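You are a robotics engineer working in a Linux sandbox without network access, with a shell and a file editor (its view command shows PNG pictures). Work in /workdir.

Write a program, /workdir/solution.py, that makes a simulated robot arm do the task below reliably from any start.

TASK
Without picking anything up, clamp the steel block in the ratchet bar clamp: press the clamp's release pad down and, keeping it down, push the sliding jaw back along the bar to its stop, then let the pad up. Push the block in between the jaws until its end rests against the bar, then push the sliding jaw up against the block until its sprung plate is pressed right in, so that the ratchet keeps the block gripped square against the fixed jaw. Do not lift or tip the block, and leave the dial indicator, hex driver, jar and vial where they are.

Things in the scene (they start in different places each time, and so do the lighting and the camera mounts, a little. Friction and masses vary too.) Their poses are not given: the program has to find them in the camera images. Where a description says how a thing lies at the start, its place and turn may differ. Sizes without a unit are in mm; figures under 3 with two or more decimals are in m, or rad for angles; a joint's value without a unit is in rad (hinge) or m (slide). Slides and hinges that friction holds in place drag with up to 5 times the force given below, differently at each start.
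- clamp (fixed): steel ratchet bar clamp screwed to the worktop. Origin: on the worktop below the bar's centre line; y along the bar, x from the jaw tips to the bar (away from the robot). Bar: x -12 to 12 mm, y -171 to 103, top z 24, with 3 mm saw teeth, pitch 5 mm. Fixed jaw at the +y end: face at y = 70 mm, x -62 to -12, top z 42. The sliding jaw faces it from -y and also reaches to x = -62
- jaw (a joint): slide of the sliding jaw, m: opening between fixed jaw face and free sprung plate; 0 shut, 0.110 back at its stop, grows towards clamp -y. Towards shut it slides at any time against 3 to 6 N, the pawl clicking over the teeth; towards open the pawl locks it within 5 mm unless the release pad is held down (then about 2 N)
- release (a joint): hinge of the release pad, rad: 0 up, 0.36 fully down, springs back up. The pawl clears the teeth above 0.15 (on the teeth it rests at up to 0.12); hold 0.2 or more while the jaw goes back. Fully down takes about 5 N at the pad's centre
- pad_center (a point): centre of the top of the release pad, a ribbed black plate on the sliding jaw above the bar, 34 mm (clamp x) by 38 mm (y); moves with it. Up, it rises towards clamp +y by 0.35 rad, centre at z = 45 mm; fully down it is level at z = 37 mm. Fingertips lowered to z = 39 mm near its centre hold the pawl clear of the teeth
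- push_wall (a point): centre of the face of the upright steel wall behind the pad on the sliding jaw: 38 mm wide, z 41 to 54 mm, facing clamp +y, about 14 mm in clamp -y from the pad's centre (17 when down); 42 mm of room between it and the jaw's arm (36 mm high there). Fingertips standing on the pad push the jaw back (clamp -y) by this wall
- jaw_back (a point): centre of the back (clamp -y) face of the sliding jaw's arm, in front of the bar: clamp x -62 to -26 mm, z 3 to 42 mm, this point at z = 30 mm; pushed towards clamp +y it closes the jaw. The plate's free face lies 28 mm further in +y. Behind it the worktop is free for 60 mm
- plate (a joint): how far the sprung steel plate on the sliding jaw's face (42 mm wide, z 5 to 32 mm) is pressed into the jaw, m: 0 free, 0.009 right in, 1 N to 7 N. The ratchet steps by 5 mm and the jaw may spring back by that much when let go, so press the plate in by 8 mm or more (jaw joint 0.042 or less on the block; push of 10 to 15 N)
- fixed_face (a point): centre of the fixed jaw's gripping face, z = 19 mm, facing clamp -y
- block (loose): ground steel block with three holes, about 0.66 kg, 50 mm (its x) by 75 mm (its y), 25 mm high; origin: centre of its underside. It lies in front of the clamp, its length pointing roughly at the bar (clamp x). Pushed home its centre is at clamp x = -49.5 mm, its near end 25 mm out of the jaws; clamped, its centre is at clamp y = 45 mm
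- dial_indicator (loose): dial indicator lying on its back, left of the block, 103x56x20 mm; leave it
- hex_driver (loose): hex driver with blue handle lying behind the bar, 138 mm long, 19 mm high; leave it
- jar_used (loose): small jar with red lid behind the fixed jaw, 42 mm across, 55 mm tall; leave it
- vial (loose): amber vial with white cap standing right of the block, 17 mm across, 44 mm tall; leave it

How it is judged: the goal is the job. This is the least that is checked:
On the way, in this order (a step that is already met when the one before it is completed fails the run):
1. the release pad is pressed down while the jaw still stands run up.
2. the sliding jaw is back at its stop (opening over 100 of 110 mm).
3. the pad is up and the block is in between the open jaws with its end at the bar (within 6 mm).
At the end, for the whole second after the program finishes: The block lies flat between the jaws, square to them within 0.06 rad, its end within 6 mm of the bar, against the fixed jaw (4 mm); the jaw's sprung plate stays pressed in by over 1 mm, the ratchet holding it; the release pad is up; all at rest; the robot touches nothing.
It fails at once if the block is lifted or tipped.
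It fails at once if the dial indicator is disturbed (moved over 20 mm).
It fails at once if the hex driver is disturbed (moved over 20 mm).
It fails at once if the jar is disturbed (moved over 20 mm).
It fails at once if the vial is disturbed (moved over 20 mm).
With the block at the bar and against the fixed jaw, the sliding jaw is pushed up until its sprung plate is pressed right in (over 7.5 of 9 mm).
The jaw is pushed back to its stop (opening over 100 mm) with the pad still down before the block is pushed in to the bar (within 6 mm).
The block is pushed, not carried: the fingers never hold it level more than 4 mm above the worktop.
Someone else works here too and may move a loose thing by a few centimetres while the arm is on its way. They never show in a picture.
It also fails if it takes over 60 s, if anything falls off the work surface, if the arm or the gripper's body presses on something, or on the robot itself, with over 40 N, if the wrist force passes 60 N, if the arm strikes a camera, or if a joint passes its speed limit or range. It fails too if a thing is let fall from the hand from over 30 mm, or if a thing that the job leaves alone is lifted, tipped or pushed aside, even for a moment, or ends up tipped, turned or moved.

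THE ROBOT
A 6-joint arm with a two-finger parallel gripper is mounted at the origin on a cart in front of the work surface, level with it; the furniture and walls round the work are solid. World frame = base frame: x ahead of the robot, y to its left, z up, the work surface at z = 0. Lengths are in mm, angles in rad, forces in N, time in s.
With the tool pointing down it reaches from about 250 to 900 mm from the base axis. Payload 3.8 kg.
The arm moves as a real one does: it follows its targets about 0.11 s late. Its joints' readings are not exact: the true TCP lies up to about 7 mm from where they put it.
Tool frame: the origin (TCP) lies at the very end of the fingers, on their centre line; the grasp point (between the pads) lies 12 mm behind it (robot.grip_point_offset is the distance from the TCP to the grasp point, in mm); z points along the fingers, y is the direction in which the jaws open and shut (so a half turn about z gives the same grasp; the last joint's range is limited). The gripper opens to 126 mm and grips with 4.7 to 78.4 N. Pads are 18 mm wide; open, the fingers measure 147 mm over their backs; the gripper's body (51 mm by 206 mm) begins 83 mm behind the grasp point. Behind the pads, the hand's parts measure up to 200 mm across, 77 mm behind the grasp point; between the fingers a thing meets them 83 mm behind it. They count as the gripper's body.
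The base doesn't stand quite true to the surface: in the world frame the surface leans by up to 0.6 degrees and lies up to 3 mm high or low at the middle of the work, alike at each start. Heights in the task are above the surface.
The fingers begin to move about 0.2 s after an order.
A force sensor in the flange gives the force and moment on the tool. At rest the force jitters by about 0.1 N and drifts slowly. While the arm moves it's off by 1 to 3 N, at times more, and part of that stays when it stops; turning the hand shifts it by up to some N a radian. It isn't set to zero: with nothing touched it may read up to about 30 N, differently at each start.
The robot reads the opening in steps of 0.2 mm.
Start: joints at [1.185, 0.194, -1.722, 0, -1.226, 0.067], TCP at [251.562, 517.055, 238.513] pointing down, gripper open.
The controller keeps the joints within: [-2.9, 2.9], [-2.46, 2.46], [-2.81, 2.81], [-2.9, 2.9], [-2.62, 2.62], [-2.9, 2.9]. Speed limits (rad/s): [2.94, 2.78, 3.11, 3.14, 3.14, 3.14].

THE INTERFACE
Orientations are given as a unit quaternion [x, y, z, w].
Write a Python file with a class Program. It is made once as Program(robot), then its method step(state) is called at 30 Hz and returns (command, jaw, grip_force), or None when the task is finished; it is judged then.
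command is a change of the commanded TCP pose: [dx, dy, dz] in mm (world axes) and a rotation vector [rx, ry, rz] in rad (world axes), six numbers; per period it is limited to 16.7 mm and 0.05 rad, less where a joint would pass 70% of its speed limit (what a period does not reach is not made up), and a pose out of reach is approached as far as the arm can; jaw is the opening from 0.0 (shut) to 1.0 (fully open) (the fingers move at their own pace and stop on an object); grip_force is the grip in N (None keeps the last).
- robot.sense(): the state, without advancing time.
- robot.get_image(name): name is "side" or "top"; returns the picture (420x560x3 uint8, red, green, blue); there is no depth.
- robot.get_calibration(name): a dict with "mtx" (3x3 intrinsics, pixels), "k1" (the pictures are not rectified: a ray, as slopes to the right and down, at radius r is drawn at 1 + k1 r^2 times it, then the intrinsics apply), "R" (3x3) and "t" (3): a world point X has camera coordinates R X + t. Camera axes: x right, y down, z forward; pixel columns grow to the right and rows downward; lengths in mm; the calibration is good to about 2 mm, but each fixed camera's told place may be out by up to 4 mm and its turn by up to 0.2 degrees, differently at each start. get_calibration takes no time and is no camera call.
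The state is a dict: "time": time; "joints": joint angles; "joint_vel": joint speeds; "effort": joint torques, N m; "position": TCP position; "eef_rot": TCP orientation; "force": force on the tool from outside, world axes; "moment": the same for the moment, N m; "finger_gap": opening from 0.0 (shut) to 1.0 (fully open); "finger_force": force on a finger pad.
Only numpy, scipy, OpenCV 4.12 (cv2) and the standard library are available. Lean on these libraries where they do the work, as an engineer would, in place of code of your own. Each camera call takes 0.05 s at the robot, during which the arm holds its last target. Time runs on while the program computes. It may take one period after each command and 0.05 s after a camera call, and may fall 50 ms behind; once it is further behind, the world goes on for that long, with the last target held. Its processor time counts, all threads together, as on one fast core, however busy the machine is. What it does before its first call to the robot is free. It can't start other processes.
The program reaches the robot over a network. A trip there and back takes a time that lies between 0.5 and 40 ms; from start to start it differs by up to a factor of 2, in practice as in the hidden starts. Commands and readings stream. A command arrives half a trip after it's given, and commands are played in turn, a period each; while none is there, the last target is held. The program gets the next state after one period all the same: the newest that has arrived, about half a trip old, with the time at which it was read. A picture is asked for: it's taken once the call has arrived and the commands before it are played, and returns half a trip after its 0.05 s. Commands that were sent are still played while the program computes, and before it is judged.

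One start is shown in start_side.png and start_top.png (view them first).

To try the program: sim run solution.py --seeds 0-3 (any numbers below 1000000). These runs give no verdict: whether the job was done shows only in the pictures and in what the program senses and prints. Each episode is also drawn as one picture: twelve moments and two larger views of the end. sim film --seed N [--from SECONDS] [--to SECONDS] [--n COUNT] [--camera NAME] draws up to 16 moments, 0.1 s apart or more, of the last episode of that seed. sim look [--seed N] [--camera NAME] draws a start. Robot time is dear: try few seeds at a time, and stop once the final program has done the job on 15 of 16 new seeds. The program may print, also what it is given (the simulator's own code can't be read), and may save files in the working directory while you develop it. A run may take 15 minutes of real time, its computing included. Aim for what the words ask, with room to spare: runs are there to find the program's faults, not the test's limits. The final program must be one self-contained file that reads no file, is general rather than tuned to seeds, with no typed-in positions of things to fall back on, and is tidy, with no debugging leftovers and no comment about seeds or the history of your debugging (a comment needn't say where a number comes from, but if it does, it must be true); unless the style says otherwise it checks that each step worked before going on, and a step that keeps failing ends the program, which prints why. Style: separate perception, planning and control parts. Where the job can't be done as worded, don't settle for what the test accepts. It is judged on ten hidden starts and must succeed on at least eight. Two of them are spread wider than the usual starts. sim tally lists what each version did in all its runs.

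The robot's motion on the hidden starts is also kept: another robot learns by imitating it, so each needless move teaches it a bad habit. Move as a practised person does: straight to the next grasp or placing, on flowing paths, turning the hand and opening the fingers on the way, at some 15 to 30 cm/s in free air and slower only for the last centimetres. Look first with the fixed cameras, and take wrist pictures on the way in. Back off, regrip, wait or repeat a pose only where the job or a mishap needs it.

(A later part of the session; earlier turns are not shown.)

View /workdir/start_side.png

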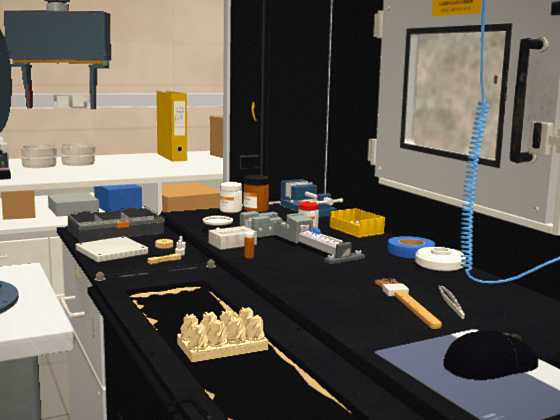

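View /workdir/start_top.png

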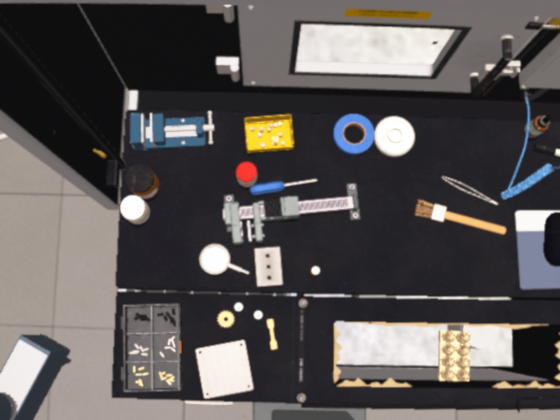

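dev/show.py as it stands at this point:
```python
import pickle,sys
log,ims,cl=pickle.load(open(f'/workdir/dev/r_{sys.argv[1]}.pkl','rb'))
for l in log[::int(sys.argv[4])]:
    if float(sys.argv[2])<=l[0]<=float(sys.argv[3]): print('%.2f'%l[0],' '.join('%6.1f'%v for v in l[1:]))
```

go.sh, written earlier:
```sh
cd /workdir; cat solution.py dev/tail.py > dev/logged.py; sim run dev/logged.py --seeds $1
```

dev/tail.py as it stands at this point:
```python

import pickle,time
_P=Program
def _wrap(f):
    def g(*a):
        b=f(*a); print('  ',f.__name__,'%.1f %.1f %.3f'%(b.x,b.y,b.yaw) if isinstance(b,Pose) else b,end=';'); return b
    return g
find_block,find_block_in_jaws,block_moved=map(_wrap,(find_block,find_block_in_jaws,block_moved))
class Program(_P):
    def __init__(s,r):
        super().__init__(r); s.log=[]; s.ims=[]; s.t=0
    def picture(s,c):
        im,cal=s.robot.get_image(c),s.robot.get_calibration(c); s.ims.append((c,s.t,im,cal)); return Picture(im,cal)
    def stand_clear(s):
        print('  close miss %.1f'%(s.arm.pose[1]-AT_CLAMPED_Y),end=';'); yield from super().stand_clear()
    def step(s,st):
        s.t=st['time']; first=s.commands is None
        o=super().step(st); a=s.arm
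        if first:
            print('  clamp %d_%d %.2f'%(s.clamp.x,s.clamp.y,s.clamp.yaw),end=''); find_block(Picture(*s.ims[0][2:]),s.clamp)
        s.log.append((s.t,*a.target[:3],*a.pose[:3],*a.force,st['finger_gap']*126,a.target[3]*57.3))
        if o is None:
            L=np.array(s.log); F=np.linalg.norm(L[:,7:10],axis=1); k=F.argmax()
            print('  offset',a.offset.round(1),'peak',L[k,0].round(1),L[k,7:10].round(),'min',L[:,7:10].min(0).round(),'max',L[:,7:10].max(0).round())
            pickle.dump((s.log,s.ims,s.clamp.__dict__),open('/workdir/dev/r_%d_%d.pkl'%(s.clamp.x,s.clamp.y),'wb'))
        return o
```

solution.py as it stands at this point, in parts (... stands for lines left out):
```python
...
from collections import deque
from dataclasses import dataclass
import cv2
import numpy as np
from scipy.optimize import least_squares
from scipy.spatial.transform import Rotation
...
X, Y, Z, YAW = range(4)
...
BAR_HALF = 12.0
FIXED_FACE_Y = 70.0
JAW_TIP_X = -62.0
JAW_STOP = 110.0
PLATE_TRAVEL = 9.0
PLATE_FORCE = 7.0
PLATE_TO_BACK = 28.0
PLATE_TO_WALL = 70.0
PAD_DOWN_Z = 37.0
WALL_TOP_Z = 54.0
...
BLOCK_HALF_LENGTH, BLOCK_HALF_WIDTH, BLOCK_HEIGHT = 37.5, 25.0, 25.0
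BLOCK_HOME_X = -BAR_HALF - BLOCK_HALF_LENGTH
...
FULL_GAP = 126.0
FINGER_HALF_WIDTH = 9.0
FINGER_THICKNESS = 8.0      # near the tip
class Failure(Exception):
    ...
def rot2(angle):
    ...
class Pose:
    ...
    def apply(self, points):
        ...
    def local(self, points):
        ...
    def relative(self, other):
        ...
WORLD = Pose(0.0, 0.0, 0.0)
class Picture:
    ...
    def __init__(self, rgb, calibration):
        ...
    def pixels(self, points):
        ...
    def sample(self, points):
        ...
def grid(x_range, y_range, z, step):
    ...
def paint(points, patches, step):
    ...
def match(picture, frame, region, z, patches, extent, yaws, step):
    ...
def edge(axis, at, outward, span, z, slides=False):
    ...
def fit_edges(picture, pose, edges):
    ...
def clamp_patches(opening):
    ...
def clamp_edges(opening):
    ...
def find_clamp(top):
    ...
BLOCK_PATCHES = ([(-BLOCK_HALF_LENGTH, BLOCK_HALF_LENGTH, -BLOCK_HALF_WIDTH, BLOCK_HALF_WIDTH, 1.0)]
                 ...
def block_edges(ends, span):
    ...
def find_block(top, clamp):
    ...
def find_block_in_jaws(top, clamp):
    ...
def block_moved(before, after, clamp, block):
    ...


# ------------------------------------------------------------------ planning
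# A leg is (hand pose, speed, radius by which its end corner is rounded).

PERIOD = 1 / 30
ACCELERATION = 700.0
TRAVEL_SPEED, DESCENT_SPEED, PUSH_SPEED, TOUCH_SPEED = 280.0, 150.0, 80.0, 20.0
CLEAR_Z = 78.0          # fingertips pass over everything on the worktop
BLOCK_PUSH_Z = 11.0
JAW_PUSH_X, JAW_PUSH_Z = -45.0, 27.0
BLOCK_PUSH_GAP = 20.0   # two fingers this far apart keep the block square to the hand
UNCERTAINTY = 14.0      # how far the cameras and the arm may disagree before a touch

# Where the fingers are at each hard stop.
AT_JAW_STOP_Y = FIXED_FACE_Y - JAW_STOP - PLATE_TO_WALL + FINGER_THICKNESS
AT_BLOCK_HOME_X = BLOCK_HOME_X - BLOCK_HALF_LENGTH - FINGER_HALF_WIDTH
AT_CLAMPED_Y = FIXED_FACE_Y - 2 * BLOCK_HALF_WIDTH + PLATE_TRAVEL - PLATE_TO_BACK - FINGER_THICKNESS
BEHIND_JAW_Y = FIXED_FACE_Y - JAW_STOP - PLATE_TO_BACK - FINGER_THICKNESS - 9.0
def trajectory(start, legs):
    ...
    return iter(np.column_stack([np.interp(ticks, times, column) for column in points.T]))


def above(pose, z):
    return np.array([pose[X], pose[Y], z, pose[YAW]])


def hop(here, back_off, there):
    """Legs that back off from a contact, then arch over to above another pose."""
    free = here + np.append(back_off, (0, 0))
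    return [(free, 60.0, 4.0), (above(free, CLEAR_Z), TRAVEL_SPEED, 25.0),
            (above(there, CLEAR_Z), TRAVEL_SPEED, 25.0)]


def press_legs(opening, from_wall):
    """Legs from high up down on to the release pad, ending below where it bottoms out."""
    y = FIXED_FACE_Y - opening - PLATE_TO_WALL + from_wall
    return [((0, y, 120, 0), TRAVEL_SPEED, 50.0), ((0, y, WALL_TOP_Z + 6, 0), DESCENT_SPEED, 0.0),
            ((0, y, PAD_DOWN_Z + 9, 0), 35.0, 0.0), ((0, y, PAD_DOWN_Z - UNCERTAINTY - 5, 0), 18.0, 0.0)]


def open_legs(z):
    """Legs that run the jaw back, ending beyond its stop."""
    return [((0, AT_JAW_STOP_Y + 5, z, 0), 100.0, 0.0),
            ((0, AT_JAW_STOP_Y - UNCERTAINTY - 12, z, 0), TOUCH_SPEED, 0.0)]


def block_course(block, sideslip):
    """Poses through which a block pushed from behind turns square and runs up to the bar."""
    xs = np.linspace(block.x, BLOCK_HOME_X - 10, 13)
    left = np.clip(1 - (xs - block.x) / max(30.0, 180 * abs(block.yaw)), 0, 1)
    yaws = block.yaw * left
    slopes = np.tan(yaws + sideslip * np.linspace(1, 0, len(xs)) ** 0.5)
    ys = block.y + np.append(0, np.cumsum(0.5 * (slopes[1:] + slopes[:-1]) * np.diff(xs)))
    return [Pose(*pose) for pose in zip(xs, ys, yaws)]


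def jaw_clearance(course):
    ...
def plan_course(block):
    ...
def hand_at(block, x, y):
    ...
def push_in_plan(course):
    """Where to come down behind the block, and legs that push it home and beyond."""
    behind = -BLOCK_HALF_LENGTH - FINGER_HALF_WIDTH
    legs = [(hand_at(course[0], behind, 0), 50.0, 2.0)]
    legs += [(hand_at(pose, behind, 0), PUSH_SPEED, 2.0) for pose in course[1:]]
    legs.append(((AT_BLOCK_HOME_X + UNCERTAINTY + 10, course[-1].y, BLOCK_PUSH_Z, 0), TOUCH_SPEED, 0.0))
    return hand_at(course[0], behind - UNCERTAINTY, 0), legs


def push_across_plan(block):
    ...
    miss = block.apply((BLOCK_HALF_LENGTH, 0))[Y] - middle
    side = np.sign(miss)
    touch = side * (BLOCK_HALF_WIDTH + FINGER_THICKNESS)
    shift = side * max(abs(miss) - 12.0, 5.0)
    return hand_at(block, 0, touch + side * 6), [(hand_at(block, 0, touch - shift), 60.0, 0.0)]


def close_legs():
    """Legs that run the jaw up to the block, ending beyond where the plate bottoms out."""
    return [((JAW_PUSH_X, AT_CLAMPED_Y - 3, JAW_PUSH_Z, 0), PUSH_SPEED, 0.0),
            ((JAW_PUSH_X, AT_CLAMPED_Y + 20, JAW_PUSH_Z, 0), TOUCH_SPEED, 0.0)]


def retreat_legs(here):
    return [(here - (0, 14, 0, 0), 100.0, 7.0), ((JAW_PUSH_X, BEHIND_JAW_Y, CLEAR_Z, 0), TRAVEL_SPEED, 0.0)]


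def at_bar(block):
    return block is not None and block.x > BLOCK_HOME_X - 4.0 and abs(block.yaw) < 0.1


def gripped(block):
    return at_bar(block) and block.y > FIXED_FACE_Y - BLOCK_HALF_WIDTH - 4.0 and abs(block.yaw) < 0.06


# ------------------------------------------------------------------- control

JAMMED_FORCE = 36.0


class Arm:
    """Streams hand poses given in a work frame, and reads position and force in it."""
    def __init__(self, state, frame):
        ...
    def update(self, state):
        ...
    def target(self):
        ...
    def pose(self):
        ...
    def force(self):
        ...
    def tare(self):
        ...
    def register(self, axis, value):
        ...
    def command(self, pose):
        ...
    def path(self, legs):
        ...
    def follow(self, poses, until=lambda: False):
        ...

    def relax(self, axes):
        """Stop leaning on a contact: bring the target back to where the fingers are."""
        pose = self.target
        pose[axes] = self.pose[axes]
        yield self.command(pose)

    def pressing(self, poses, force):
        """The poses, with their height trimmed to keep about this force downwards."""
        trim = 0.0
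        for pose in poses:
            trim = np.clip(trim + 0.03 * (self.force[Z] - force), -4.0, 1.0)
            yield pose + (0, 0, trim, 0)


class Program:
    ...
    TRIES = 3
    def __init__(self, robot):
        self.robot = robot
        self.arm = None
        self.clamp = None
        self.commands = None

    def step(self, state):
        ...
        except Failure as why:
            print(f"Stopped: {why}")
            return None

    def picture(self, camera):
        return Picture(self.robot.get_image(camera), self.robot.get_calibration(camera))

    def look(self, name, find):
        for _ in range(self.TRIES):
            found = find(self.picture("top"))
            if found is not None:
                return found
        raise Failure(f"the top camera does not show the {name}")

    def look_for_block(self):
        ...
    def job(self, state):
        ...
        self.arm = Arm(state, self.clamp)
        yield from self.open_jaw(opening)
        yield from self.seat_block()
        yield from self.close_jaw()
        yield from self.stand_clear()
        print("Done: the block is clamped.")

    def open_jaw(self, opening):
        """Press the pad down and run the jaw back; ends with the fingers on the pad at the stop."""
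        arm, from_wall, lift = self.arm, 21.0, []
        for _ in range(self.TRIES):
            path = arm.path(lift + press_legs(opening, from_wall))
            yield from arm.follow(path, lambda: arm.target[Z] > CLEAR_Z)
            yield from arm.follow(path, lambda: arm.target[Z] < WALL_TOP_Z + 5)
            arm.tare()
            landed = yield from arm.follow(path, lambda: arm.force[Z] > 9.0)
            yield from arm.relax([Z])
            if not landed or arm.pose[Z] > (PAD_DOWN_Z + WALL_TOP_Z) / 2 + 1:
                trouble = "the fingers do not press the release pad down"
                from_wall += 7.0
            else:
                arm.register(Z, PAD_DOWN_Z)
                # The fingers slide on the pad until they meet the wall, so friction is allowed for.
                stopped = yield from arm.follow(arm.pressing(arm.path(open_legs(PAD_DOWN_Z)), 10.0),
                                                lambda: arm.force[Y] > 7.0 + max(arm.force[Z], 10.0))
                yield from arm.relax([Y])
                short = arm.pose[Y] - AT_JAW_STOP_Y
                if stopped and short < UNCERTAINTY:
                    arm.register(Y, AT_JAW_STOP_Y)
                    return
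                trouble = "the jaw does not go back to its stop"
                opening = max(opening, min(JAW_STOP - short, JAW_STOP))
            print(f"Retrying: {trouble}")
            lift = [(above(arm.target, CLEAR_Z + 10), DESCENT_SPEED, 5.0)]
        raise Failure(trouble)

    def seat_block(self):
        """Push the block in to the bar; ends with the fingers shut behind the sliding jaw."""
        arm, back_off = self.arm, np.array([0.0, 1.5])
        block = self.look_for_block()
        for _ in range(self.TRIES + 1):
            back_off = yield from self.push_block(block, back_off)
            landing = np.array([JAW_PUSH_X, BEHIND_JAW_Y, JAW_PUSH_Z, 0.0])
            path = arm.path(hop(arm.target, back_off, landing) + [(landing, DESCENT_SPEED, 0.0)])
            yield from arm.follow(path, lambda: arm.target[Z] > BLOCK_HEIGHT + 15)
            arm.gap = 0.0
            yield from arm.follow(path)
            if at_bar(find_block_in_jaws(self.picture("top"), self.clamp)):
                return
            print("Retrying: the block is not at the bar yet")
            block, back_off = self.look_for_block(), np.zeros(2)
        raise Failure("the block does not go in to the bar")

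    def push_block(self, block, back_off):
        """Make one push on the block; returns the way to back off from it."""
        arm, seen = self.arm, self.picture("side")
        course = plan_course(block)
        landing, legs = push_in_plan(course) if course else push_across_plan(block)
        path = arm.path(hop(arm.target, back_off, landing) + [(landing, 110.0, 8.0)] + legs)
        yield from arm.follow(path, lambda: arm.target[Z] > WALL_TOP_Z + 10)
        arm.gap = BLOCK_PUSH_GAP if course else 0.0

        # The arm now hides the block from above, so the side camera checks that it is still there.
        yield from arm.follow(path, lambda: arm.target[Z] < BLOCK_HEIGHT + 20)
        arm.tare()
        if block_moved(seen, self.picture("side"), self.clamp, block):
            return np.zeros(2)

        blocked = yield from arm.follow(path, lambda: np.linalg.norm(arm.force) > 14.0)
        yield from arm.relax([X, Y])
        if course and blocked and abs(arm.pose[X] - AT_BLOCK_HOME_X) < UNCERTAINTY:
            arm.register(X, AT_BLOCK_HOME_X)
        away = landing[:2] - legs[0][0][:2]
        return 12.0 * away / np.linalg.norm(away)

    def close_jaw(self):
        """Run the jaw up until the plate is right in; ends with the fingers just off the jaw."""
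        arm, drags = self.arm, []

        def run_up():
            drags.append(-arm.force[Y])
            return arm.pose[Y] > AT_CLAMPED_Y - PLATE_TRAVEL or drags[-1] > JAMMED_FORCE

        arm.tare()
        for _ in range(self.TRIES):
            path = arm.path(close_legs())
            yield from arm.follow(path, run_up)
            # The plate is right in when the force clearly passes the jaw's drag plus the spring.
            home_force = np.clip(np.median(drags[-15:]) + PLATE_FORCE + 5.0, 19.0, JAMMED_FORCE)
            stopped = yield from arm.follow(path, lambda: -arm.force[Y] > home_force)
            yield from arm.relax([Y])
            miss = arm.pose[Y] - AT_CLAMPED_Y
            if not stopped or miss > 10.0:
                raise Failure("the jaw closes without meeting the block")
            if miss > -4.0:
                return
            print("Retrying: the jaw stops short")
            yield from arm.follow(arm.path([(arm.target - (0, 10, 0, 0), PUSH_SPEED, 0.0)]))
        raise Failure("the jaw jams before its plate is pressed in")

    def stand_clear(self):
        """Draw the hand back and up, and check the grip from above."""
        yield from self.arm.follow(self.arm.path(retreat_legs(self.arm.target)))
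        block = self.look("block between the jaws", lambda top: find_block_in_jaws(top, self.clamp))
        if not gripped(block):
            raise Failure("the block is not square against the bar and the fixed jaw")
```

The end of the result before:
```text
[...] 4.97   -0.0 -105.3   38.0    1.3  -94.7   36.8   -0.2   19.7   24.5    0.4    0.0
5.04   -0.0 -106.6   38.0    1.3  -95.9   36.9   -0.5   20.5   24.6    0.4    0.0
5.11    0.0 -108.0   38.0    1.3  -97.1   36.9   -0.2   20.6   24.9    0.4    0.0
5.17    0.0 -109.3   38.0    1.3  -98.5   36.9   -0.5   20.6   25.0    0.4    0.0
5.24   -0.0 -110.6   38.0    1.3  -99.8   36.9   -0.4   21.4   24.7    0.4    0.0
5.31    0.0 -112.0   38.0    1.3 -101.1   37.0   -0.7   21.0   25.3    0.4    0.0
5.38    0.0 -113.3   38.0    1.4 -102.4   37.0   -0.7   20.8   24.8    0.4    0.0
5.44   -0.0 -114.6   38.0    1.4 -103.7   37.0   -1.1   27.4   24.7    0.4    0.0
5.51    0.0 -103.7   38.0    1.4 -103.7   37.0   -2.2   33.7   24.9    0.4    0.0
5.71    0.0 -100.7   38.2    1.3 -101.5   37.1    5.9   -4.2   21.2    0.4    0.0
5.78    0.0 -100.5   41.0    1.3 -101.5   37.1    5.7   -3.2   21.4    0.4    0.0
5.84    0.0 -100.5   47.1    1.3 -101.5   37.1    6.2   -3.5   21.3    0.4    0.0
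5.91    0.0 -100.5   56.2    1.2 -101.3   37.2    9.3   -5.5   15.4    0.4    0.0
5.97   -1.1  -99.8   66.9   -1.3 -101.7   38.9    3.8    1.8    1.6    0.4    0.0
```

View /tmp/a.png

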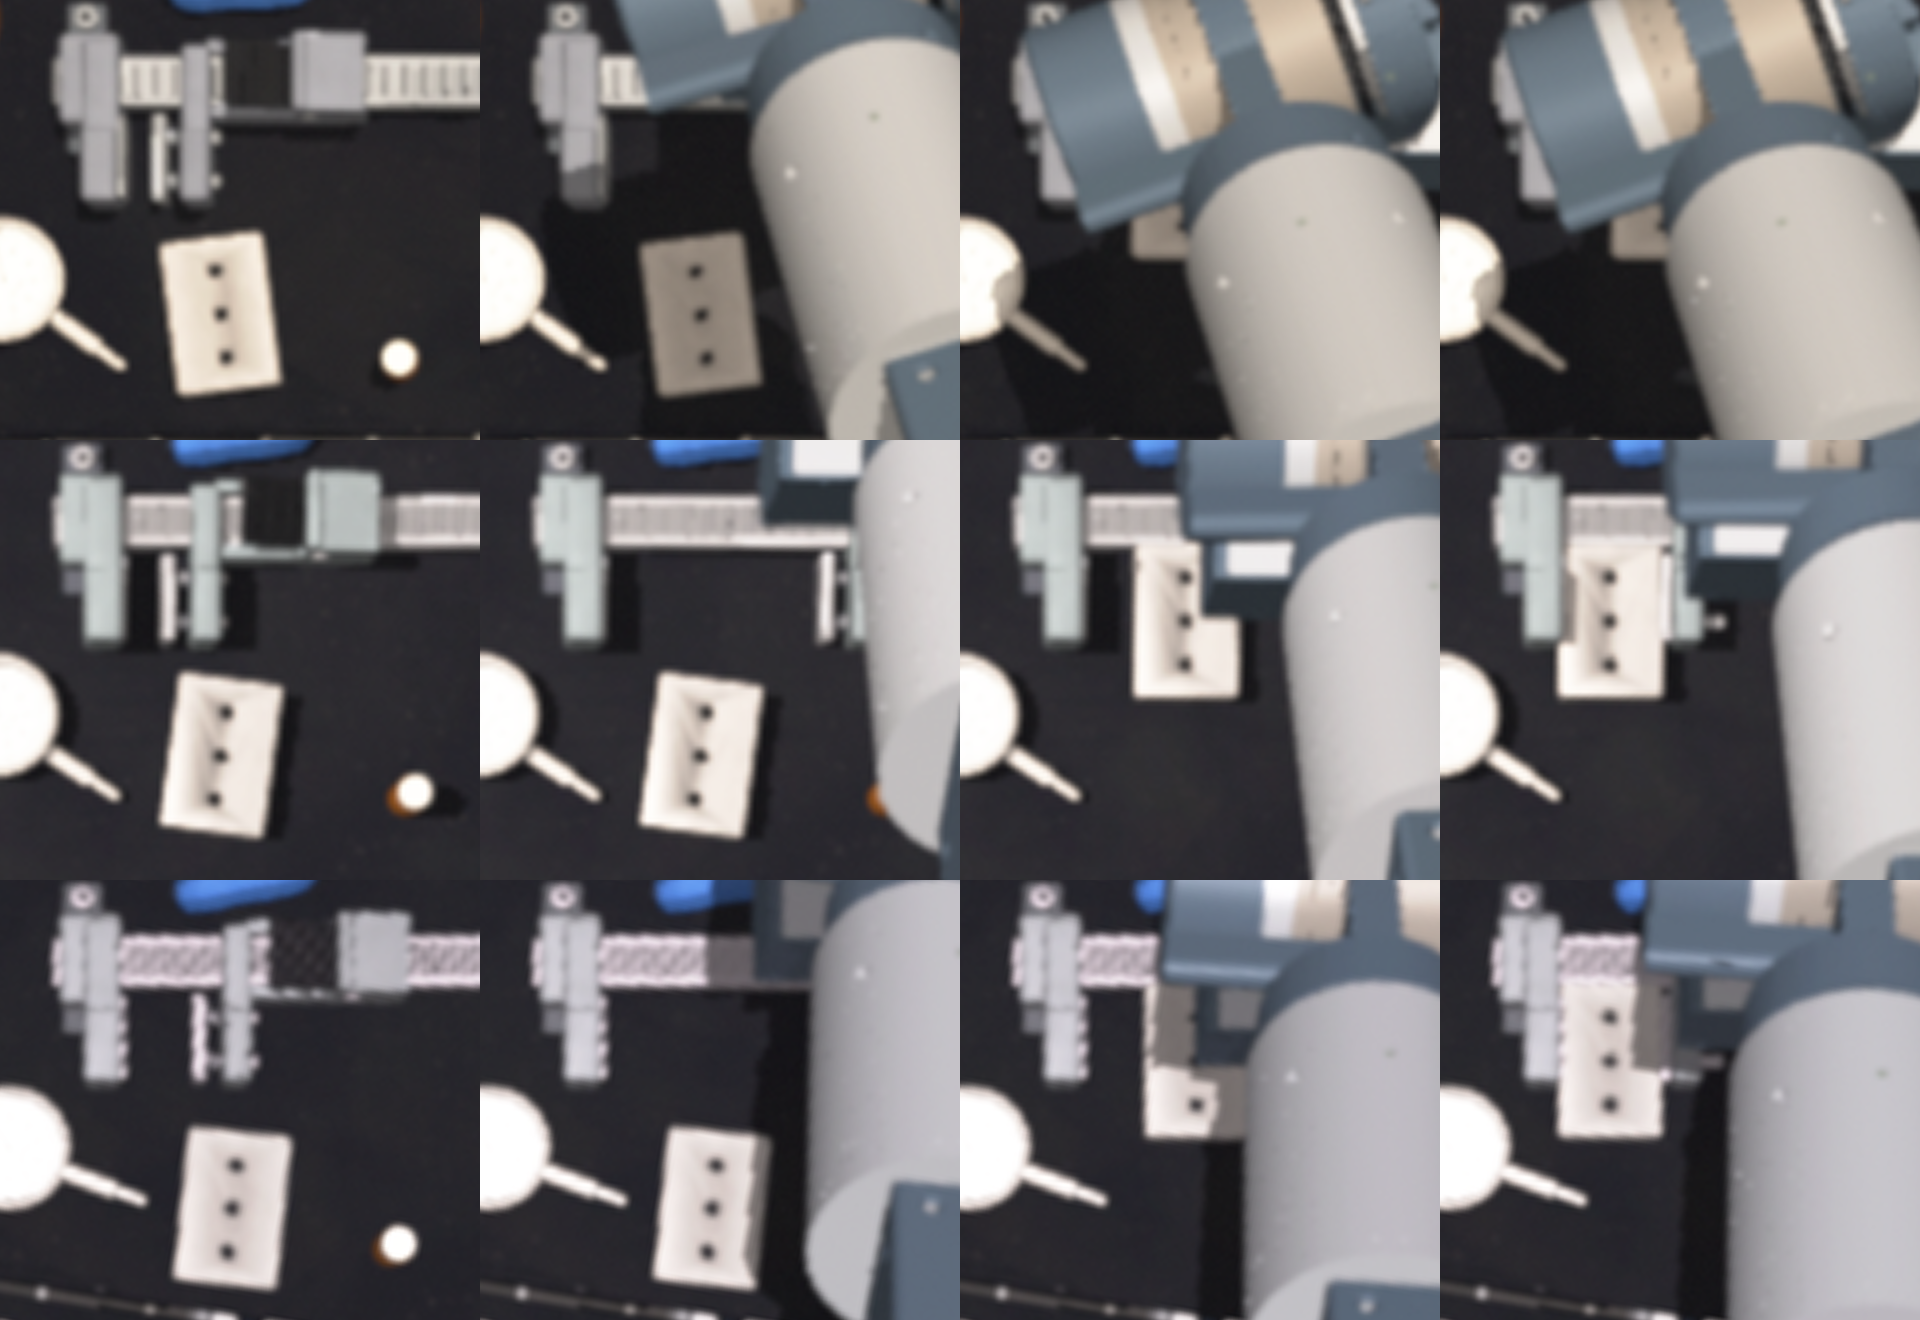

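```bash
cd /workdir; python3 - <<'E'
s=open('solution.py').read()
def rep(a,b):
    global s
    assert s.count(a)==1,a
    s=s.replace(a,b)
def between(a,b,new):
    global s
    i=s.index(a); j=s.index(b,i) if b else len(s)
    s=s[:i]+new+s[j:]
rep("TRAVEL_SPEED, DESCENT_SPEED, PUSH_SPEED, TOUCH_SPEED = 280.0, 150.0, 80.0, 20.0",
    "TRAVEL_SPEED, DESCENT_SPEED, PUSH_SPEED, NEAR_SPEED, TOUCH_SPEED = 280.0, 150.0, 90.0, 40.0, 18.0")
rep("BLOCK_PUSH_Z = 11.0\n","PAD_HOLD_Z = PAD_DOWN_Z + 0.6\nBLOCK_PUSH_Z = 11.0\n")
rep("BLOCK_PUSH_GAP = 20.0 ","LOOK_POSE = (0.0, -105.0, 88.0, 0.0)    # leaves the block in view of the top camera\nBLOCK_PUSH_GAP = 20.0 ")
between("def hop(","def block_course",'''def hop(here, back_off, there):
    """Legs that back off from a contact, then arch over to above another pose."""
    free = here + np.append(back_off, (0, 0))
    top = max(CLEAR_Z, there[Z])
    return [(free, 60.0, 4.0), (above(free, max(CLEAR_Z, here[Z])), TRAVEL_SPEED, 25.0),
            (above(there, top), TRAVEL_SPEED, 25.0)]


def press_legs(opening, from_wall):
    """Legs from high up down on to the release pad, ending below where it bottoms out."""
    y = FIXED_FACE_Y - opening - PLATE_TO_WALL + from_wall
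    return [((0, y, 120, 0), TRAVEL_SPEED, 50.0), ((0, y, WALL_TOP_Z + 4, 0), DESCENT_SPEED, 0.0),
            ((0, y, PAD_DOWN_Z + 6, 0), 35.0, 0.0), ((0, y, PAD_DOWN_Z - UNCERTAINTY - 5, 0), 14.0, 0.0)]


def open_legs():
    """Legs that run the jaw back, ending beyond its stop."""
    return [((0, AT_JAW_STOP_Y + left, PAD_HOLD_Z, 0), speed, 0.0)
            for left, speed in ((18, PUSH_SPEED), (6, NEAR_SPEED), (-UNCERTAINTY - 10, TOUCH_SPEED))]


''')
rep("BLOCK_HOME_X - 10, 13)","max(BLOCK_HOME_X - 15, block.x + 1), 13)")
rep('''    legs.append(((AT_BLOCK_HOME_X + UNCERTAINTY + 10, course[-1].y, BLOCK_PUSH_Z, 0), TOUCH_SPEED, 0.0))
''','''    legs += [((AT_BLOCK_HOME_X - left, course[-1].y, BLOCK_PUSH_Z, 0), speed, 0.0)
             for left, speed in ((3, NEAR_SPEED), (-UNCERTAINTY - 10, TOUCH_SPEED))]
''')
between("def close_legs","# ------------------------------------------------------------------- control",'''def close_legs():
    """Legs that run the jaw up to the block, ending beyond where the plate bottoms out."""
    return [((JAW_PUSH_X, AT_CLAMPED_Y - left, JAW_PUSH_Z, 0), speed, 0.0)
            for left, speed in ((7, PUSH_SPEED), (-20, TOUCH_SPEED))]


def retreat_legs(here):
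    """Legs off the back of the shut jaw, rising clear of its housing on the way to the look pose."""
    return [(here - (0, 14, 0, 0), 100.0, 7.0), (above(here - (0, 45, 0, 0), CLEAR_Z), TRAVEL_SPEED, 20.0),
            (LOOK_POSE, TRAVEL_SPEED, 0.0)]


def gripped(block):
    return (block.x > BLOCK_HOME_X - 5.0 and block.y > FIXED_FACE_Y - BLOCK_HALF_WIDTH - 4.0
            and abs(block.yaw) < 0.06)


''')
between("    def pressing(","class Program",'''    def skimming(self, poses, force):
        """The poses, trimmed to hold their height but to ease off a stop that bears over this force.

        Friction in the joints keeps a load locked in until the target has risen some millimetres.
        """
        ease = 0.0
        for pose in poses:
            ease = np.clip(ease + 0.4, 3.0, 7.0) if self.force[Z] > force else 0.0
            yield pose + (0, 0, ease or 0.8 * (pose[Z] - self.pose[Z]), 0)


''')
between("    def look(self","    def open_jaw",'''    def look_for_clamp(self):
        for _ in range(self.TRIES):
            found = find_clamp(self.picture("top"))
            if found is not None:
                return found
        raise Failure("the top camera does not show the clamp")

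    def look_for_block(self, find):
        """Find the block from above, taking the arm further aside if it hides it."""
        arm = self.arm
        for aside in (0.0, 50.0, 100.0):
            if aside:
                print("Retrying: the block is not in view")
                yield from self.move_to(np.subtract(LOOK_POSE, (0, aside, 0, 0)))
            block = find(self.picture("top"), self.clamp)
            if block is not None:
                return block
        raise Failure("the top camera does not show the block where it should be")

    def leave_for(self, pose):
        """Legs off the last contact and over to above a pose."""
        legs, self.back_off = hop(self.arm.target, self.back_off, pose), np.zeros(2)
        return legs

    def move_to(self, pose):
        yield from self.arm.follow(self.arm.path(self.leave_for(pose)))

    def job(self, state):
        self.clamp, opening = self.look_for_clamp()
        self.arm = Arm(state, self.clamp)
        yield from self.open_jaw(opening)
        yield from self.seat_block()
        yield from self.close_jaw()
        yield from self.stand_clear()
        print("Done: the block is clamped.")

''')
rep('''        arm = self.arm
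        for aside''','''        for aside''')
rep("        self.commands = None\n","        self.commands = None\n        self.back_off = np.zeros(2)     # the way off the last contact\n")
between("                # The fingers slide on","                yield from arm.relax([Y])",'''                stopped = yield from arm.follow(arm.skimming(arm.path(open_legs()), 9.0),
                                                lambda: arm.force[Y] > np.clip(arm.force[Z] + 6.0, 17.0, 26.0))
''')
rep('''                    arm.register(Y, AT_JAW_STOP_Y)
''','''                    arm.register(Y, AT_JAW_STOP_Y)
                    self.back_off = np.array([0.0, 3.0])
''')
rep("from_wall, lift = self.arm, 21.0, []","from_wall, lift = self.arm, 20.0, []")
between("    def seat_block","    def close_jaw",'''    def seat_block(self):
        """Push the block in; ends with the fingers on it and its end at the bar."""
        for _ in range(self.TRIES + 1):
            block = yield from self.look_for_block(find_block)
            trouble = yield from self.push_block(block)
            if trouble is None:
                return
            print(f"Looking again: {trouble}")
            yield from self.move_to(LOOK_POSE)
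        raise Failure(trouble)

    def push_block(self, block):
        """Make one push on the block; returns None if that seats it, or else the reason why not."""
        arm, seen = self.arm, self.picture("side")
        course = plan_course(block)
        landing, legs = push_in_plan(course) if course else push_across_plan(block)
        path = arm.path(self.leave_for(landing) + [(landing, 110.0, 8.0)] + legs)
        yield from arm.follow(path, lambda: arm.target[Z] > WALL_TOP_Z + 10)
        arm.gap = BLOCK_PUSH_GAP if course else 0.0

        # The arm now hides the block from above, so the side camera checks that it is still there.
        yield from arm.follow(path, lambda: arm.target[Z] < BLOCK_HEIGHT + 20)
        arm.tare()
        if block_moved(seen, self.picture("side"), self.clamp, block):
            return "the block has been moved"

        stopped = yield from arm.follow(path, lambda: np.linalg.norm(arm.force) > 13.0)
        yield from arm.relax([X, Y, Z])
        away = landing[:2] - legs[0][0][:2]
        self.back_off = 12.0 * away / np.linalg.norm(away)
        if not course:
            return "the block had to be lined up with the jaws"
        if not stopped or abs(arm.pose[X] - AT_BLOCK_HOME_X) > UNCERTAINTY + 4:
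            return "the block does not reach the bar"
        arm.register(X, AT_BLOCK_HOME_X)
        return None

''')
rep('''        arm.tare()
        for _ in range(self.TRIES):
            path = arm.path(close_legs())
''','''        landing = (JAW_PUSH_X, BEHIND_JAW_Y, JAW_PUSH_Z, 0.0)
        path = arm.path(self.leave_for(landing) + [(landing, DESCENT_SPEED, 6.0)] + close_legs())
        yield from arm.follow(path, lambda: arm.target[Z] > BLOCK_HEIGHT + 15)
        arm.gap = 0.0
        yield from arm.follow(path, lambda: arm.target[Z] < JAW_PUSH_Z + 3)
        arm.tare()
        for _ in range(self.TRIES):
''')
rep('''            yield from arm.follow(arm.path([(arm.target - (0, 10, 0, 0), PUSH_SPEED, 0.0)]))
''','''            back = (arm.target - (0, 12, 0, 0), PUSH_SPEED, 0.0)
            yield from arm.follow(arm.path([back]))
            path = arm.path(close_legs())
''')
rep("ends with the fingers just off the jaw","ends with the fingers on the jaw")
rep('''        block = self.look("block between the jaws", lambda top: find_block_in_jaws(top, self.clamp))
''','''        block = yield from self.look_for_block(find_block_in_jaws)
''')
open('solution.py','w').write(s)
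t=open('dev/tail.py').read()
t=t.replace("        if o is None:","        if o is None or np.linalg.norm(a.force)>45:")
open('dev/tail.py','w').write(t)
E
sh dev/go.sh 4; python3 dev/show.py 612_132 2.8 6.2 1
```

```text
seed 4: ran (15.37 s, 0.11 s of it while the program computed)
  peaks (forces smoothed over 0.04 s; joint_speed as a share of its limit): {'wrist_N': 26.4, 'joint_speed': 0.19}
  printed:
      clamp 612_132 0.10   find_block -117.9 24.0 -0.031;   find_block -117.9 24.0 -0.031;   block_moved False;  close miss 0.2;   find_block_in_jaws -49.6 44.7 0.000;Done: the block is clamped.
      offset [10.8 -0.3  0.9] peak 13.0 [ -4. -25.  13.] min [-13. -25.  -3.] max [ 8. 23. 25.]
seed 4 drawn, picture: /workdir/pics/film_12_4.png
1 run
2.80   -0.0    5.3   53.8    0.5    5.4   62.0   -0.9   -0.1   -0.8    0.4    0.0
2.83   -0.0    5.3   52.6   -0.0    5.3   59.3    0.6    0.4   -0.5    0.4    0.0
2.87   -0.0    5.3   51.5   -0.2    5.3   57.5   -0.3    0.1   -1.0    0.4    0.0
2.90   -0.0    5.3   50.3   -0.1    5.3   56.2   -0.1    0.5    0.4    0.4    0.0
2.93   -0.0    5.3   49.1    0.2    5.4   55.3   -0.4    0.8    0.3    0.4    0.0
2.97   -0.0    5.3   48.0    0.6    5.4   54.5   -0.2    1.3    0.2    0.4    0.0
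3.00   -0.0    5.3   46.8    1.0    5.5   53.8   -0.1    0.5   -0.1    0.4    0.0
3.03   -0.0    5.3   45.6    1.3    5.6   53.0   -0.5    0.3    0.1    0.4    0.0
3.07   -0.0    5.3   44.5    1.4    5.6   52.0   -0.1   -0.0   -0.2    0.4    0.0
3.10   -0.0    5.3   43.3    1.4    5.6   50.9   -0.5    0.2    0.2    0.4    0.0
3.13   -0.0    5.3   42.4    1.3    5.6   49.6   -0.3    1.3    1.6    0.4    0.0
3.17   -0.0    5.3   41.8    1.3    5.6   48.4    0.3    1.3    3.4    0.4    0.0
3.20   -0.0    5.3   41.3    1.3    5.6   47.2    0.7    1.5    2.6    0.4    0.0
3.23   -0.0    5.3   40.9    1.3    5.6   46.0    0.7    1.9    2.7    0.4    0.0
3.27   -0.0    5.3   40.4    1.2    5.6   44.9    1.0    2.1    2.9    0.4    0.0
3.30   -0.0    5.3   39.9    1.1    5.6   43.9    1.1    2.4    3.8    0.4    0.0
3.33   -0.0    5.3   39.5    1.1    5.5   43.2    1.3    2.4    3.9    0.4    0.0
3.37   -0.0    5.3   39.0    1.0    5.6   42.5    1.4    3.0    4.0    0.4    0.0
3.40   -0.0    5.3   38.5    1.0    5.5   42.0    1.3    2.9    3.9    0.4    0.0
3.43   -0.0    5.3   38.1    1.0    5.6   41.6    1.4    2.6    3.8    0.4    0.0
3.47   -0.0    5.3   37.6    1.0    5.5   41.2    1.2    2.7    3.7    0.4    0.0
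3.50   -0.0    5.3   37.1    1.0    5.5   40.7    1.2    3.0    4.1    0.4    0.0
3.53   -0.0    5.3   36.7    1.0    5.6   40.3    1.1    3.2    4.3    0.4    0.0
3.57   -0.0    5.3   36.2    1.0    5.6   39.8    1.6    2.9    4.6    0.4    0.0
3.60   -0.0    5.3   35.7    1.0    5.6   39.4    1.9    3.2    4.3    0.4    0.0
3.63   -0.0    5.3   35.3    1.0    5.5   38.9    1.8    3.1    4.2    0.4    0.0
3.67   -0.0    5.3   34.8    1.0    5.6   38.4    1.2    3.0    5.6    0.4    0.0
3.70   -0.0    5.3   38.1    1.0    5.5   38.1   -0.2    3.0   14.7    0.4    0.0
3.73   -0.0    4.7   40.2    1.1    5.5   37.0   -0.9    2.8   21.6    0.4    0.0
3.77   -0.0    3.7   40.6    1.1    5.5   36.9   -1.3    3.1   24.2    0.4    0.0
3.80   -0.0    1.8   41.0    1.1    5.5   36.9   -1.8    2.9   23.9    0.4    0.0
3.83   -0.0   -0.9   41.4    1.1    5.6   36.9   -1.5    3.1   24.1    0.4    0.0
3.87    0.0   -3.9   41.8    1.1    5.5   36.9   -1.5    2.9   24.1    0.4    0.0
3.90   -0.0   -6.9   42.3    1.1    5.6   37.0   -1.6    2.9   21.5    0.4    0.0
3.93    0.0   -9.9   42.7    1.1    5.4   37.2   -1.9    4.2   15.6    0.4    0.0
3.97   -0.0  -12.9   37.2    1.1    4.4   37.4   -1.0    3.9    7.1    0.4    0.0
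4.00   -0.0  -15.9   37.0    1.1    2.8   37.6   -0.6    3.6    4.9    0.4    0.0
4.03   -0.0  -18.9   37.0    1.1    0.5   37.7    0.2    3.9    4.5    0.4    0.0
4.07   -0.0  -21.9   37.3    0.9   -2.3   37.4    3.9    4.4    6.3    0.4    0.0
4.10    0.0  -24.9   40.3    0.9   -5.2   37.2    6.2    3.8   12.1    0.4    0.0
4.13   -0.0  -27.9   40.7    1.0   -8.3   37.0    3.1    2.9   19.1    0.4    0.0
4.17    0.0  -30.9   41.2    1.0  -11.4   36.9    0.4    1.9   24.3    0.4    0.0
4.20   -0.0  -33.9   41.6    1.1  -14.5   36.9   -0.9    3.0   24.7    0.4    0.0
4.23    0.0  -36.9   42.0    1.2  -17.5   37.1   -1.7    3.1   18.8    0.4    0.0
4.27   -0.0  -39.9   42.4    1.2  -20.6   37.3   -1.1    3.5   11.0    0.4    0.0
4.30   -0.0  -42.9   37.4    1.1  -23.6   37.4    2.6    3.2    5.3    0.4    0.0
4.33   -0.0  -45.9   37.3    1.0  -26.7   37.6    4.5    3.9    4.7    0.4    0.0
4.37   -0.0  -48.9   37.2    1.0  -29.7   37.7    3.4    4.2    4.9    0.4    0.0
4.40    0.0  -51.9   37.5    0.8  -32.7   37.4    4.6    3.4    6.2    0.4    0.0
4.43   -0.0  -54.9   40.5    0.8  -35.7   37.3    4.8    2.8   10.7    0.4    0.0
4.47    0.0  -57.9   40.9    0.9  -38.7   37.2    2.5    3.9   15.8    0.4    0.0
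4.50   -0.0  -60.9   41.3    0.9  -41.7   37.1    2.4    3.7   18.2    0.4    0.0
4.53    0.0  -63.9   41.7    1.0  -44.8   37.0    1.1    3.9   18.9    0.4    0.0
4.57   -0.0  -66.9   42.1    1.1  -47.8   37.1   -1.0    4.9   17.0    0.4    0.0
4.60    0.0  -69.9   42.5    1.1  -50.7   37.3   -2.0    3.8   11.5    0.4    0.0
4.63    0.0  -72.9   37.7    1.1  -53.7   37.4    0.4    3.7    8.0    0.4    0.0
4.67   -0.0  -75.9   37.6    1.0  -56.8   37.5    2.3    4.1    5.3    0.4    0.0
4.70    0.0  -78.9   37.6    1.0  -59.8   37.6    2.9    3.4    6.0    0.4    0.0
4.73    0.0  -81.7   37.7    0.9  -62.8   37.5    5.9    3.0    5.7    0.4    0.0
4.77   -0.0  -83.9   37.7    0.9  -65.7   37.5    6.0    2.7    7.1    0.4    0.0
4.80    0.0  -85.4   37.8    0.9  -68.8   37.4    4.5    2.9    8.5    0.4    0.0
4.83    0.0  -86.7   40.6    1.0  -71.7   37.4    4.3    3.7    9.7    0.4    0.0
4.87    0.0  -88.1   41.0    1.0  -74.6   37.4    4.2    4.3    9.9    0.4    0.0
4.90    0.0  -89.4   37.8    1.0  -77.1   37.4    4.2    3.1    8.6    0.4    0.0
4.93    0.0  -90.7   37.8    1.0  -79.2   37.4    3.8    3.2    8.8    0.4    0.0
4.97    0.0  -92.1   37.8    1.0  -81.0   37.4    3.8    3.4    8.3    0.4    0.0
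5.00    0.0  -93.4   37.8    1.0  -82.5   37.4    4.9    3.5    8.2    0.4    0.0
5.03    0.0  -94.7   37.8    1.0  -83.9   37.4    5.1    3.7    7.7    0.4    0.0
5.07    0.0  -96.0   37.8    0.9  -85.2   37.4    5.5    4.2    7.3    0.4    0.0
5.10   -0.0  -97.0   37.8    0.9  -86.4   37.4    5.9    4.1    7.4    0.4    0.0
5.13   -0.0  -97.6   37.8    1.0  -87.7   37.4    4.5    4.0    8.6    0.4    0.0
5.17   -0.0  -98.2   37.8    1.0  -89.0   37.4    5.0    3.6    7.8    0.4    0.0
5.20    0.0  -98.8   37.8    1.0  -90.2   37.4    5.3    3.1    7.7    0.4    0.0
5.23    0.0  -99.4   40.6    0.8  -91.2   37.4    2.6    8.7    9.2    0.4    0.0
5.27    0.0 -100.0   41.0    0.8  -91.9   37.4    0.8    9.3   11.0    0.4    0.0
5.30    0.0 -100.6   41.4    0.8  -92.6   37.3    0.3   10.4   11.5    0.4    0.0
5.33    0.0 -101.2   41.8    0.7  -93.1   37.3    0.4   10.1   11.7    0.4    0.0
5.37    0.0 -101.8   42.2    0.7  -93.5   37.3   -0.3   10.9   11.6    0.4    0.0
5.40    0.0 -102.4   42.6    0.7  -94.0   37.3   -0.1   11.0   11.7    0.4    0.0
5.43    0.0 -103.0   43.0    0.7  -94.5   37.4   -0.2   11.5   11.9    0.4    0.0
5.47    0.0 -103.6   43.4    0.7  -95.1   37.4   -0.0   11.2   12.1    0.4    0.0
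5.50   -0.0 -104.2   43.8    0.7  -95.6   37.3    0.3   11.3   12.4    0.4    0.0
5.53   -0.0 -104.8   44.2    0.6  -96.2   37.4    2.3   10.1   10.7    0.4    0.0
5.57   -0.0 -105.4   37.7    0.4  -96.8   37.5    2.4    8.2    8.7    0.4    0.0
5.60   -0.0 -106.0   37.5    0.2  -97.5   37.7    2.3    7.0    7.1    0.4    0.0
5.63   -0.0 -106.6   37.4    0.0  -98.2   37.9    0.8    6.2    6.7    0.4    0.0
5.67   -0.0 -107.2   37.4   -0.1  -98.9   37.8    0.4    6.3    6.7    0.4    0.0
5.70   -0.0 -107.8   37.4   -0.1  -99.6   37.8    0.4    6.3    7.4    0.4    0.0
5.73   -0.0 -108.4   37.4   -0.1 -100.3   37.8    0.4    6.5    7.3    0.4    0.0
5.77    0.0 -109.0   37.4   -0.1 -100.9   37.8    0.1    6.8    7.4    0.4    0.0
5.80    0.0 -109.6   37.4   -0.2 -101.5   37.8    0.2    6.9    7.6    0.4    0.0
5.83    0.0 -110.2   37.4   -0.2 -102.1   37.8    0.1    7.0    7.7    0.4    0.0
5.87    0.0 -102.3   37.4   -0.2 -102.3   37.8    1.0   23.4    6.6    0.4    0.0
5.90    0.0 -101.6   37.4   -0.2 -102.0   37.8    1.3   22.7    7.9    0.4    0.0
6.07   -0.0 -100.5   37.4   -0.2 -101.6   37.8    1.5   -1.3    6.6    0.4    0.0
6.10    0.0  -99.3   37.9   -0.2 -101.6   37.8    1.5   -1.0    6.7    0.4    0.0
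6.13    0.0  -99.0   39.3   -0.2 -101.6   37.8    1.7   -0.8    6.7    0.4    0.0
6.17    0.0  -99.0   41.5   -0.2 -101.5   37.8    1.3   -2.8    6.1    0.4    0.0
6.20    0.0  -99.0   44.5   -0.2 -101.1   37.8    1.3   -2.1    6.8    0.4    0.0
```

```bash
cd /workdir; sed -i 's/PAD_HOLD_Z = PAD_DOWN_Z + 0.6/PAD_HOLD_Z = PAD_DOWN_Z + 1.5/; s/((3, NEAR_SPEED), (-UNCERTAINTY - 10, TOUCH_SPEED))/((2, NEAR_SPEED), (-2 * UNCERTAINTY, TOUCH_SPEED))/' solution.py
sh dev/go.sh 1; sh dev/go.sh 5-8;  python3 dev/show.py 619_122 3.4 6.2 2
```

```text
seed 1: ran (14.97 s, 0.11 s of it while the program computed)
  peaks (forces smoothed over 0.04 s; joint_speed as a share of its limit): {'wrist_N': 31.33, 'joint_speed': 0.16}
  printed:
      clamp 615_246 -0.01   find_block -116.6 20.2 0.125;   find_block -116.9 20.0 0.127;   block_moved False;  close miss 0.1;   find_block_in_jaws -51.0 44.1 -0.004;Done: the block is clamped.
      offset [ 8.1 -1.7  1.2] peak 4.1 [-5.  8. 35.] min [-17. -26.  -9.] max [ 6. 25. 35.]
seed 1 drawn, picture: /workdir/pics/film_13_1.png
1 run
seed 5: ran (14.96 s, 0.08 s of it while the program computed)
  peaks (forces smoothed over 0.04 s; joint_speed as a share of its limit): {'wrist_N': 27.9, 'joint_speed': 0.19}
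  printed:
      clamp 619_122 0.05   find_block -123.9 12.8 -0.134;   find_block -124.0 12.9 -0.133;   block_moved False;  close miss 0.2;   find_block_in_jaws -49.8 45.4 0.003;Done: the block is clamped.
      offset [7.3 1.5 1. ] peak 12.6 [ -1. -27.  10.] min [-13. -27.  -5.] max [11. 22. 24.]
seed 6: ran (14.87 s, 0.1 s of it while the program computed)
  peaks (forces smoothed over 0.04 s; joint_speed as a share of its limit): {'wrist_N': 26.28, 'joint_speed': 0.2}
  printed:
      clamp 612_70 0.08   find_block -112.5 18.1 -0.044;   find_block -112.6 18.3 -0.046;   block_moved False;  close miss 0.2;   find_block_in_jaws -50.2 45.6 0.002;Done: the block is clamped.
      offset [5.  2.3 1. ] peak 12.5 [ -0. -25.   8.] min [-15. -25.  -4.] max [ 5. 24. 23.]
seed 7: ran (14.75 s, 0.08 s of it while the program computed)
  peaks (forces smoothed over 0.04 s; joint_speed as a share of its limit): {'wrist_N': 31.93, 'joint_speed': 0.17}
  printed:
      clamp 616_212 0.03   find_block -120.9 22.5 0.098;   find_block -121.0 22.5 0.100;   block_moved False;  close miss 0.3;   find_block_in_jaws -49.8 45.5 0.010;Done: the block is clamped.
      offset [4.1 1.7 1.2] peak 4.1 [-5.  4. 37.] min [-17. -26.  -7.] max [ 8. 24. 37.]
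seed 8: ran (14.91 s, 0.12 s of it while the program computed)
  peaks (forces smoothed over 0.04 s; joint_speed as a share of its limit): {'wrist_N': 24.18, 'joint_speed': 0.21}
  printed:
      clamp 619_152 0.23   find_block -113.5 13.3 -0.038;   find_block -113.6 13.2 -0.038;   block_moved False;  close miss -0.1;   find_block_in_jaws -49.7 45.3 0.000;Done: the block is clamped.
      offset [7.5 1.5 1.1] peak 12.5 [  0. -25.   3.] min [-13. -25.  -3.] max [ 4. 22. 24.]
seed 5 drawn, picture: /workdir/pics/film_17_5.png
seed 6 drawn, picture: /workdir/pics/film_17_6.png
seed 7 drawn, picture: /workdir/pics/film_17_7.png
seed 8 drawn, picture: /workdir/pics/film_17_8.png
4 run
3.41   -0.0  -10.7   39.2    1.0  -10.4   42.7   -0.6    2.1    3.2    0.4    0.0
3.48   -0.0  -10.7   38.3    1.0  -10.4   41.7   -0.5    2.4    3.2    0.4    0.0
3.54   -0.0  -10.7   37.4    1.0  -10.4   40.9    0.1    2.7    3.5    0.4    0.0
3.61   -0.0  -10.7   36.4    1.0  -10.4   40.0   -0.3    3.5    4.0    0.4    0.0
3.67   -0.0  -10.7   35.5    0.9  -10.4   39.0   -0.0    4.0    3.9    0.4    0.0
3.74   -0.0  -10.7   38.2    1.0  -10.4   38.2   -1.7    5.2   13.8    0.4    0.0
3.81   -0.0  -12.2   40.6    1.0  -10.4   36.9   -2.8    5.6   22.8    0.4    0.0
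3.88   -0.0  -16.9   41.5    1.0  -10.4   37.0   -2.6    5.3   22.6    0.4    0.0
3.94   -0.0  -22.9   42.4    1.0  -10.4   37.1   -2.6    5.1   19.7    0.4    0.0
4.01   -0.0  -28.9   37.5    1.0  -11.7   37.4   -1.1    6.8    6.0    0.4    0.0
4.08   -0.0  -34.9   37.5    1.0  -15.8   37.7    0.4    5.9    6.7    0.4    0.0
4.14   -0.0  -40.9   41.1    0.7  -21.6   37.2    2.2    6.4   16.8    0.4    0.0
4.21   -0.0  -46.9   42.0    0.9  -27.7   37.1   -1.7    6.3   22.8    0.4    0.0
4.28   -0.0  -52.9   38.3    0.9  -33.8   37.4   -1.2    7.3    8.4    0.4    0.0
4.34    0.0  -58.9   38.3    0.7  -40.0   37.7    1.5    6.0    8.4    0.4    0.0
4.41    0.0  -64.9   41.6    0.4  -46.1   37.3    4.7    7.4   14.7    0.4    0.0
4.47    0.0  -70.9   42.5    0.6  -52.1   37.2   -1.1    7.9   17.7    0.4    0.0
4.54   -0.0  -76.9   39.0    0.6  -58.1   37.6   -1.3    6.2    7.7    0.4    0.0
4.61    0.0  -82.5   38.9    0.5  -64.1   37.9    0.2    5.8    6.0    0.4    0.0
4.67   -0.0  -85.8   41.9    0.2  -70.1   37.6    4.3    7.0   10.3    0.4    0.0
4.74   -0.0  -88.5   42.7    0.3  -75.6   37.5    2.0    7.0   12.3    0.4    0.0
4.81    0.0  -91.2   39.2    0.4  -79.9   37.6   -0.2    6.1    5.6    0.4    0.0
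4.88    0.0  -93.8   39.0    0.4  -82.9   37.9   -0.1    6.6    2.6    0.4    0.0
4.94    0.0  -96.4   39.1    0.3  -85.5   37.8    4.6    6.8    6.3    0.4    0.0
5.01    0.0  -97.8   39.1    0.4  -88.0   37.8    1.6    6.5    7.7    0.4    0.0
5.08    0.0  -99.0   39.1    0.4  -90.4   37.7    1.8    7.2    7.8    0.4    0.0
5.14    0.0 -100.2   39.1    0.4  -92.2   37.7    2.4    6.3    8.2    0.4    0.0
5.21    0.0 -101.4   39.1    0.4  -93.6   37.8    2.0    6.0    8.4    0.4    0.0
5.28    0.0 -102.6   39.1    0.4  -94.7   37.7    2.1    6.1    8.0    0.4    0.0
5.34    0.0 -103.8   39.1    0.4  -95.8   37.7    2.5    6.6    7.2    0.4    0.0
5.41    0.0 -105.0   39.1    0.4  -97.0   37.7    3.0    6.5    7.4    0.4    0.0
5.47    0.0 -106.2   39.1    0.4  -98.2   37.7    3.0    6.1    6.8    0.4    0.0
5.54    0.0 -107.4   39.1    0.4  -99.4   37.7    3.4    6.0    7.1    0.4    0.0
5.61    0.0 -100.4   39.1    0.4 -100.4   37.7    3.3   17.3    6.9    0.4    0.0
5.80   -0.0 -100.4   39.1    0.4 -101.6   37.7    2.4   -4.0    6.1    0.4    0.0
5.87    0.0  -98.9   41.0    0.4 -101.6   37.7    2.4   -3.8    6.2    0.4    0.0
5.93    0.0  -98.9   46.2    0.3 -101.2   37.6    0.2   -6.6    5.9    0.4    0.0
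6.00    0.0  -98.9   54.5    0.3 -100.3   37.7   -0.7   -6.1    4.4    0.4    0.0
6.07   -0.6  -98.6   65.2   -0.4  -99.9   39.9    3.1   -3.5    1.9    0.4   -0.0
6.13   -3.9  -96.4   72.9   -3.5  -99.6   46.2    0.4   -1.8   -1.1    0.4   -0.2
6.20  -10.1  -92.3   77.1   -5.7  -98.8   56.2   -1.8   -1.5   -1.2    0.4   -0.4
```

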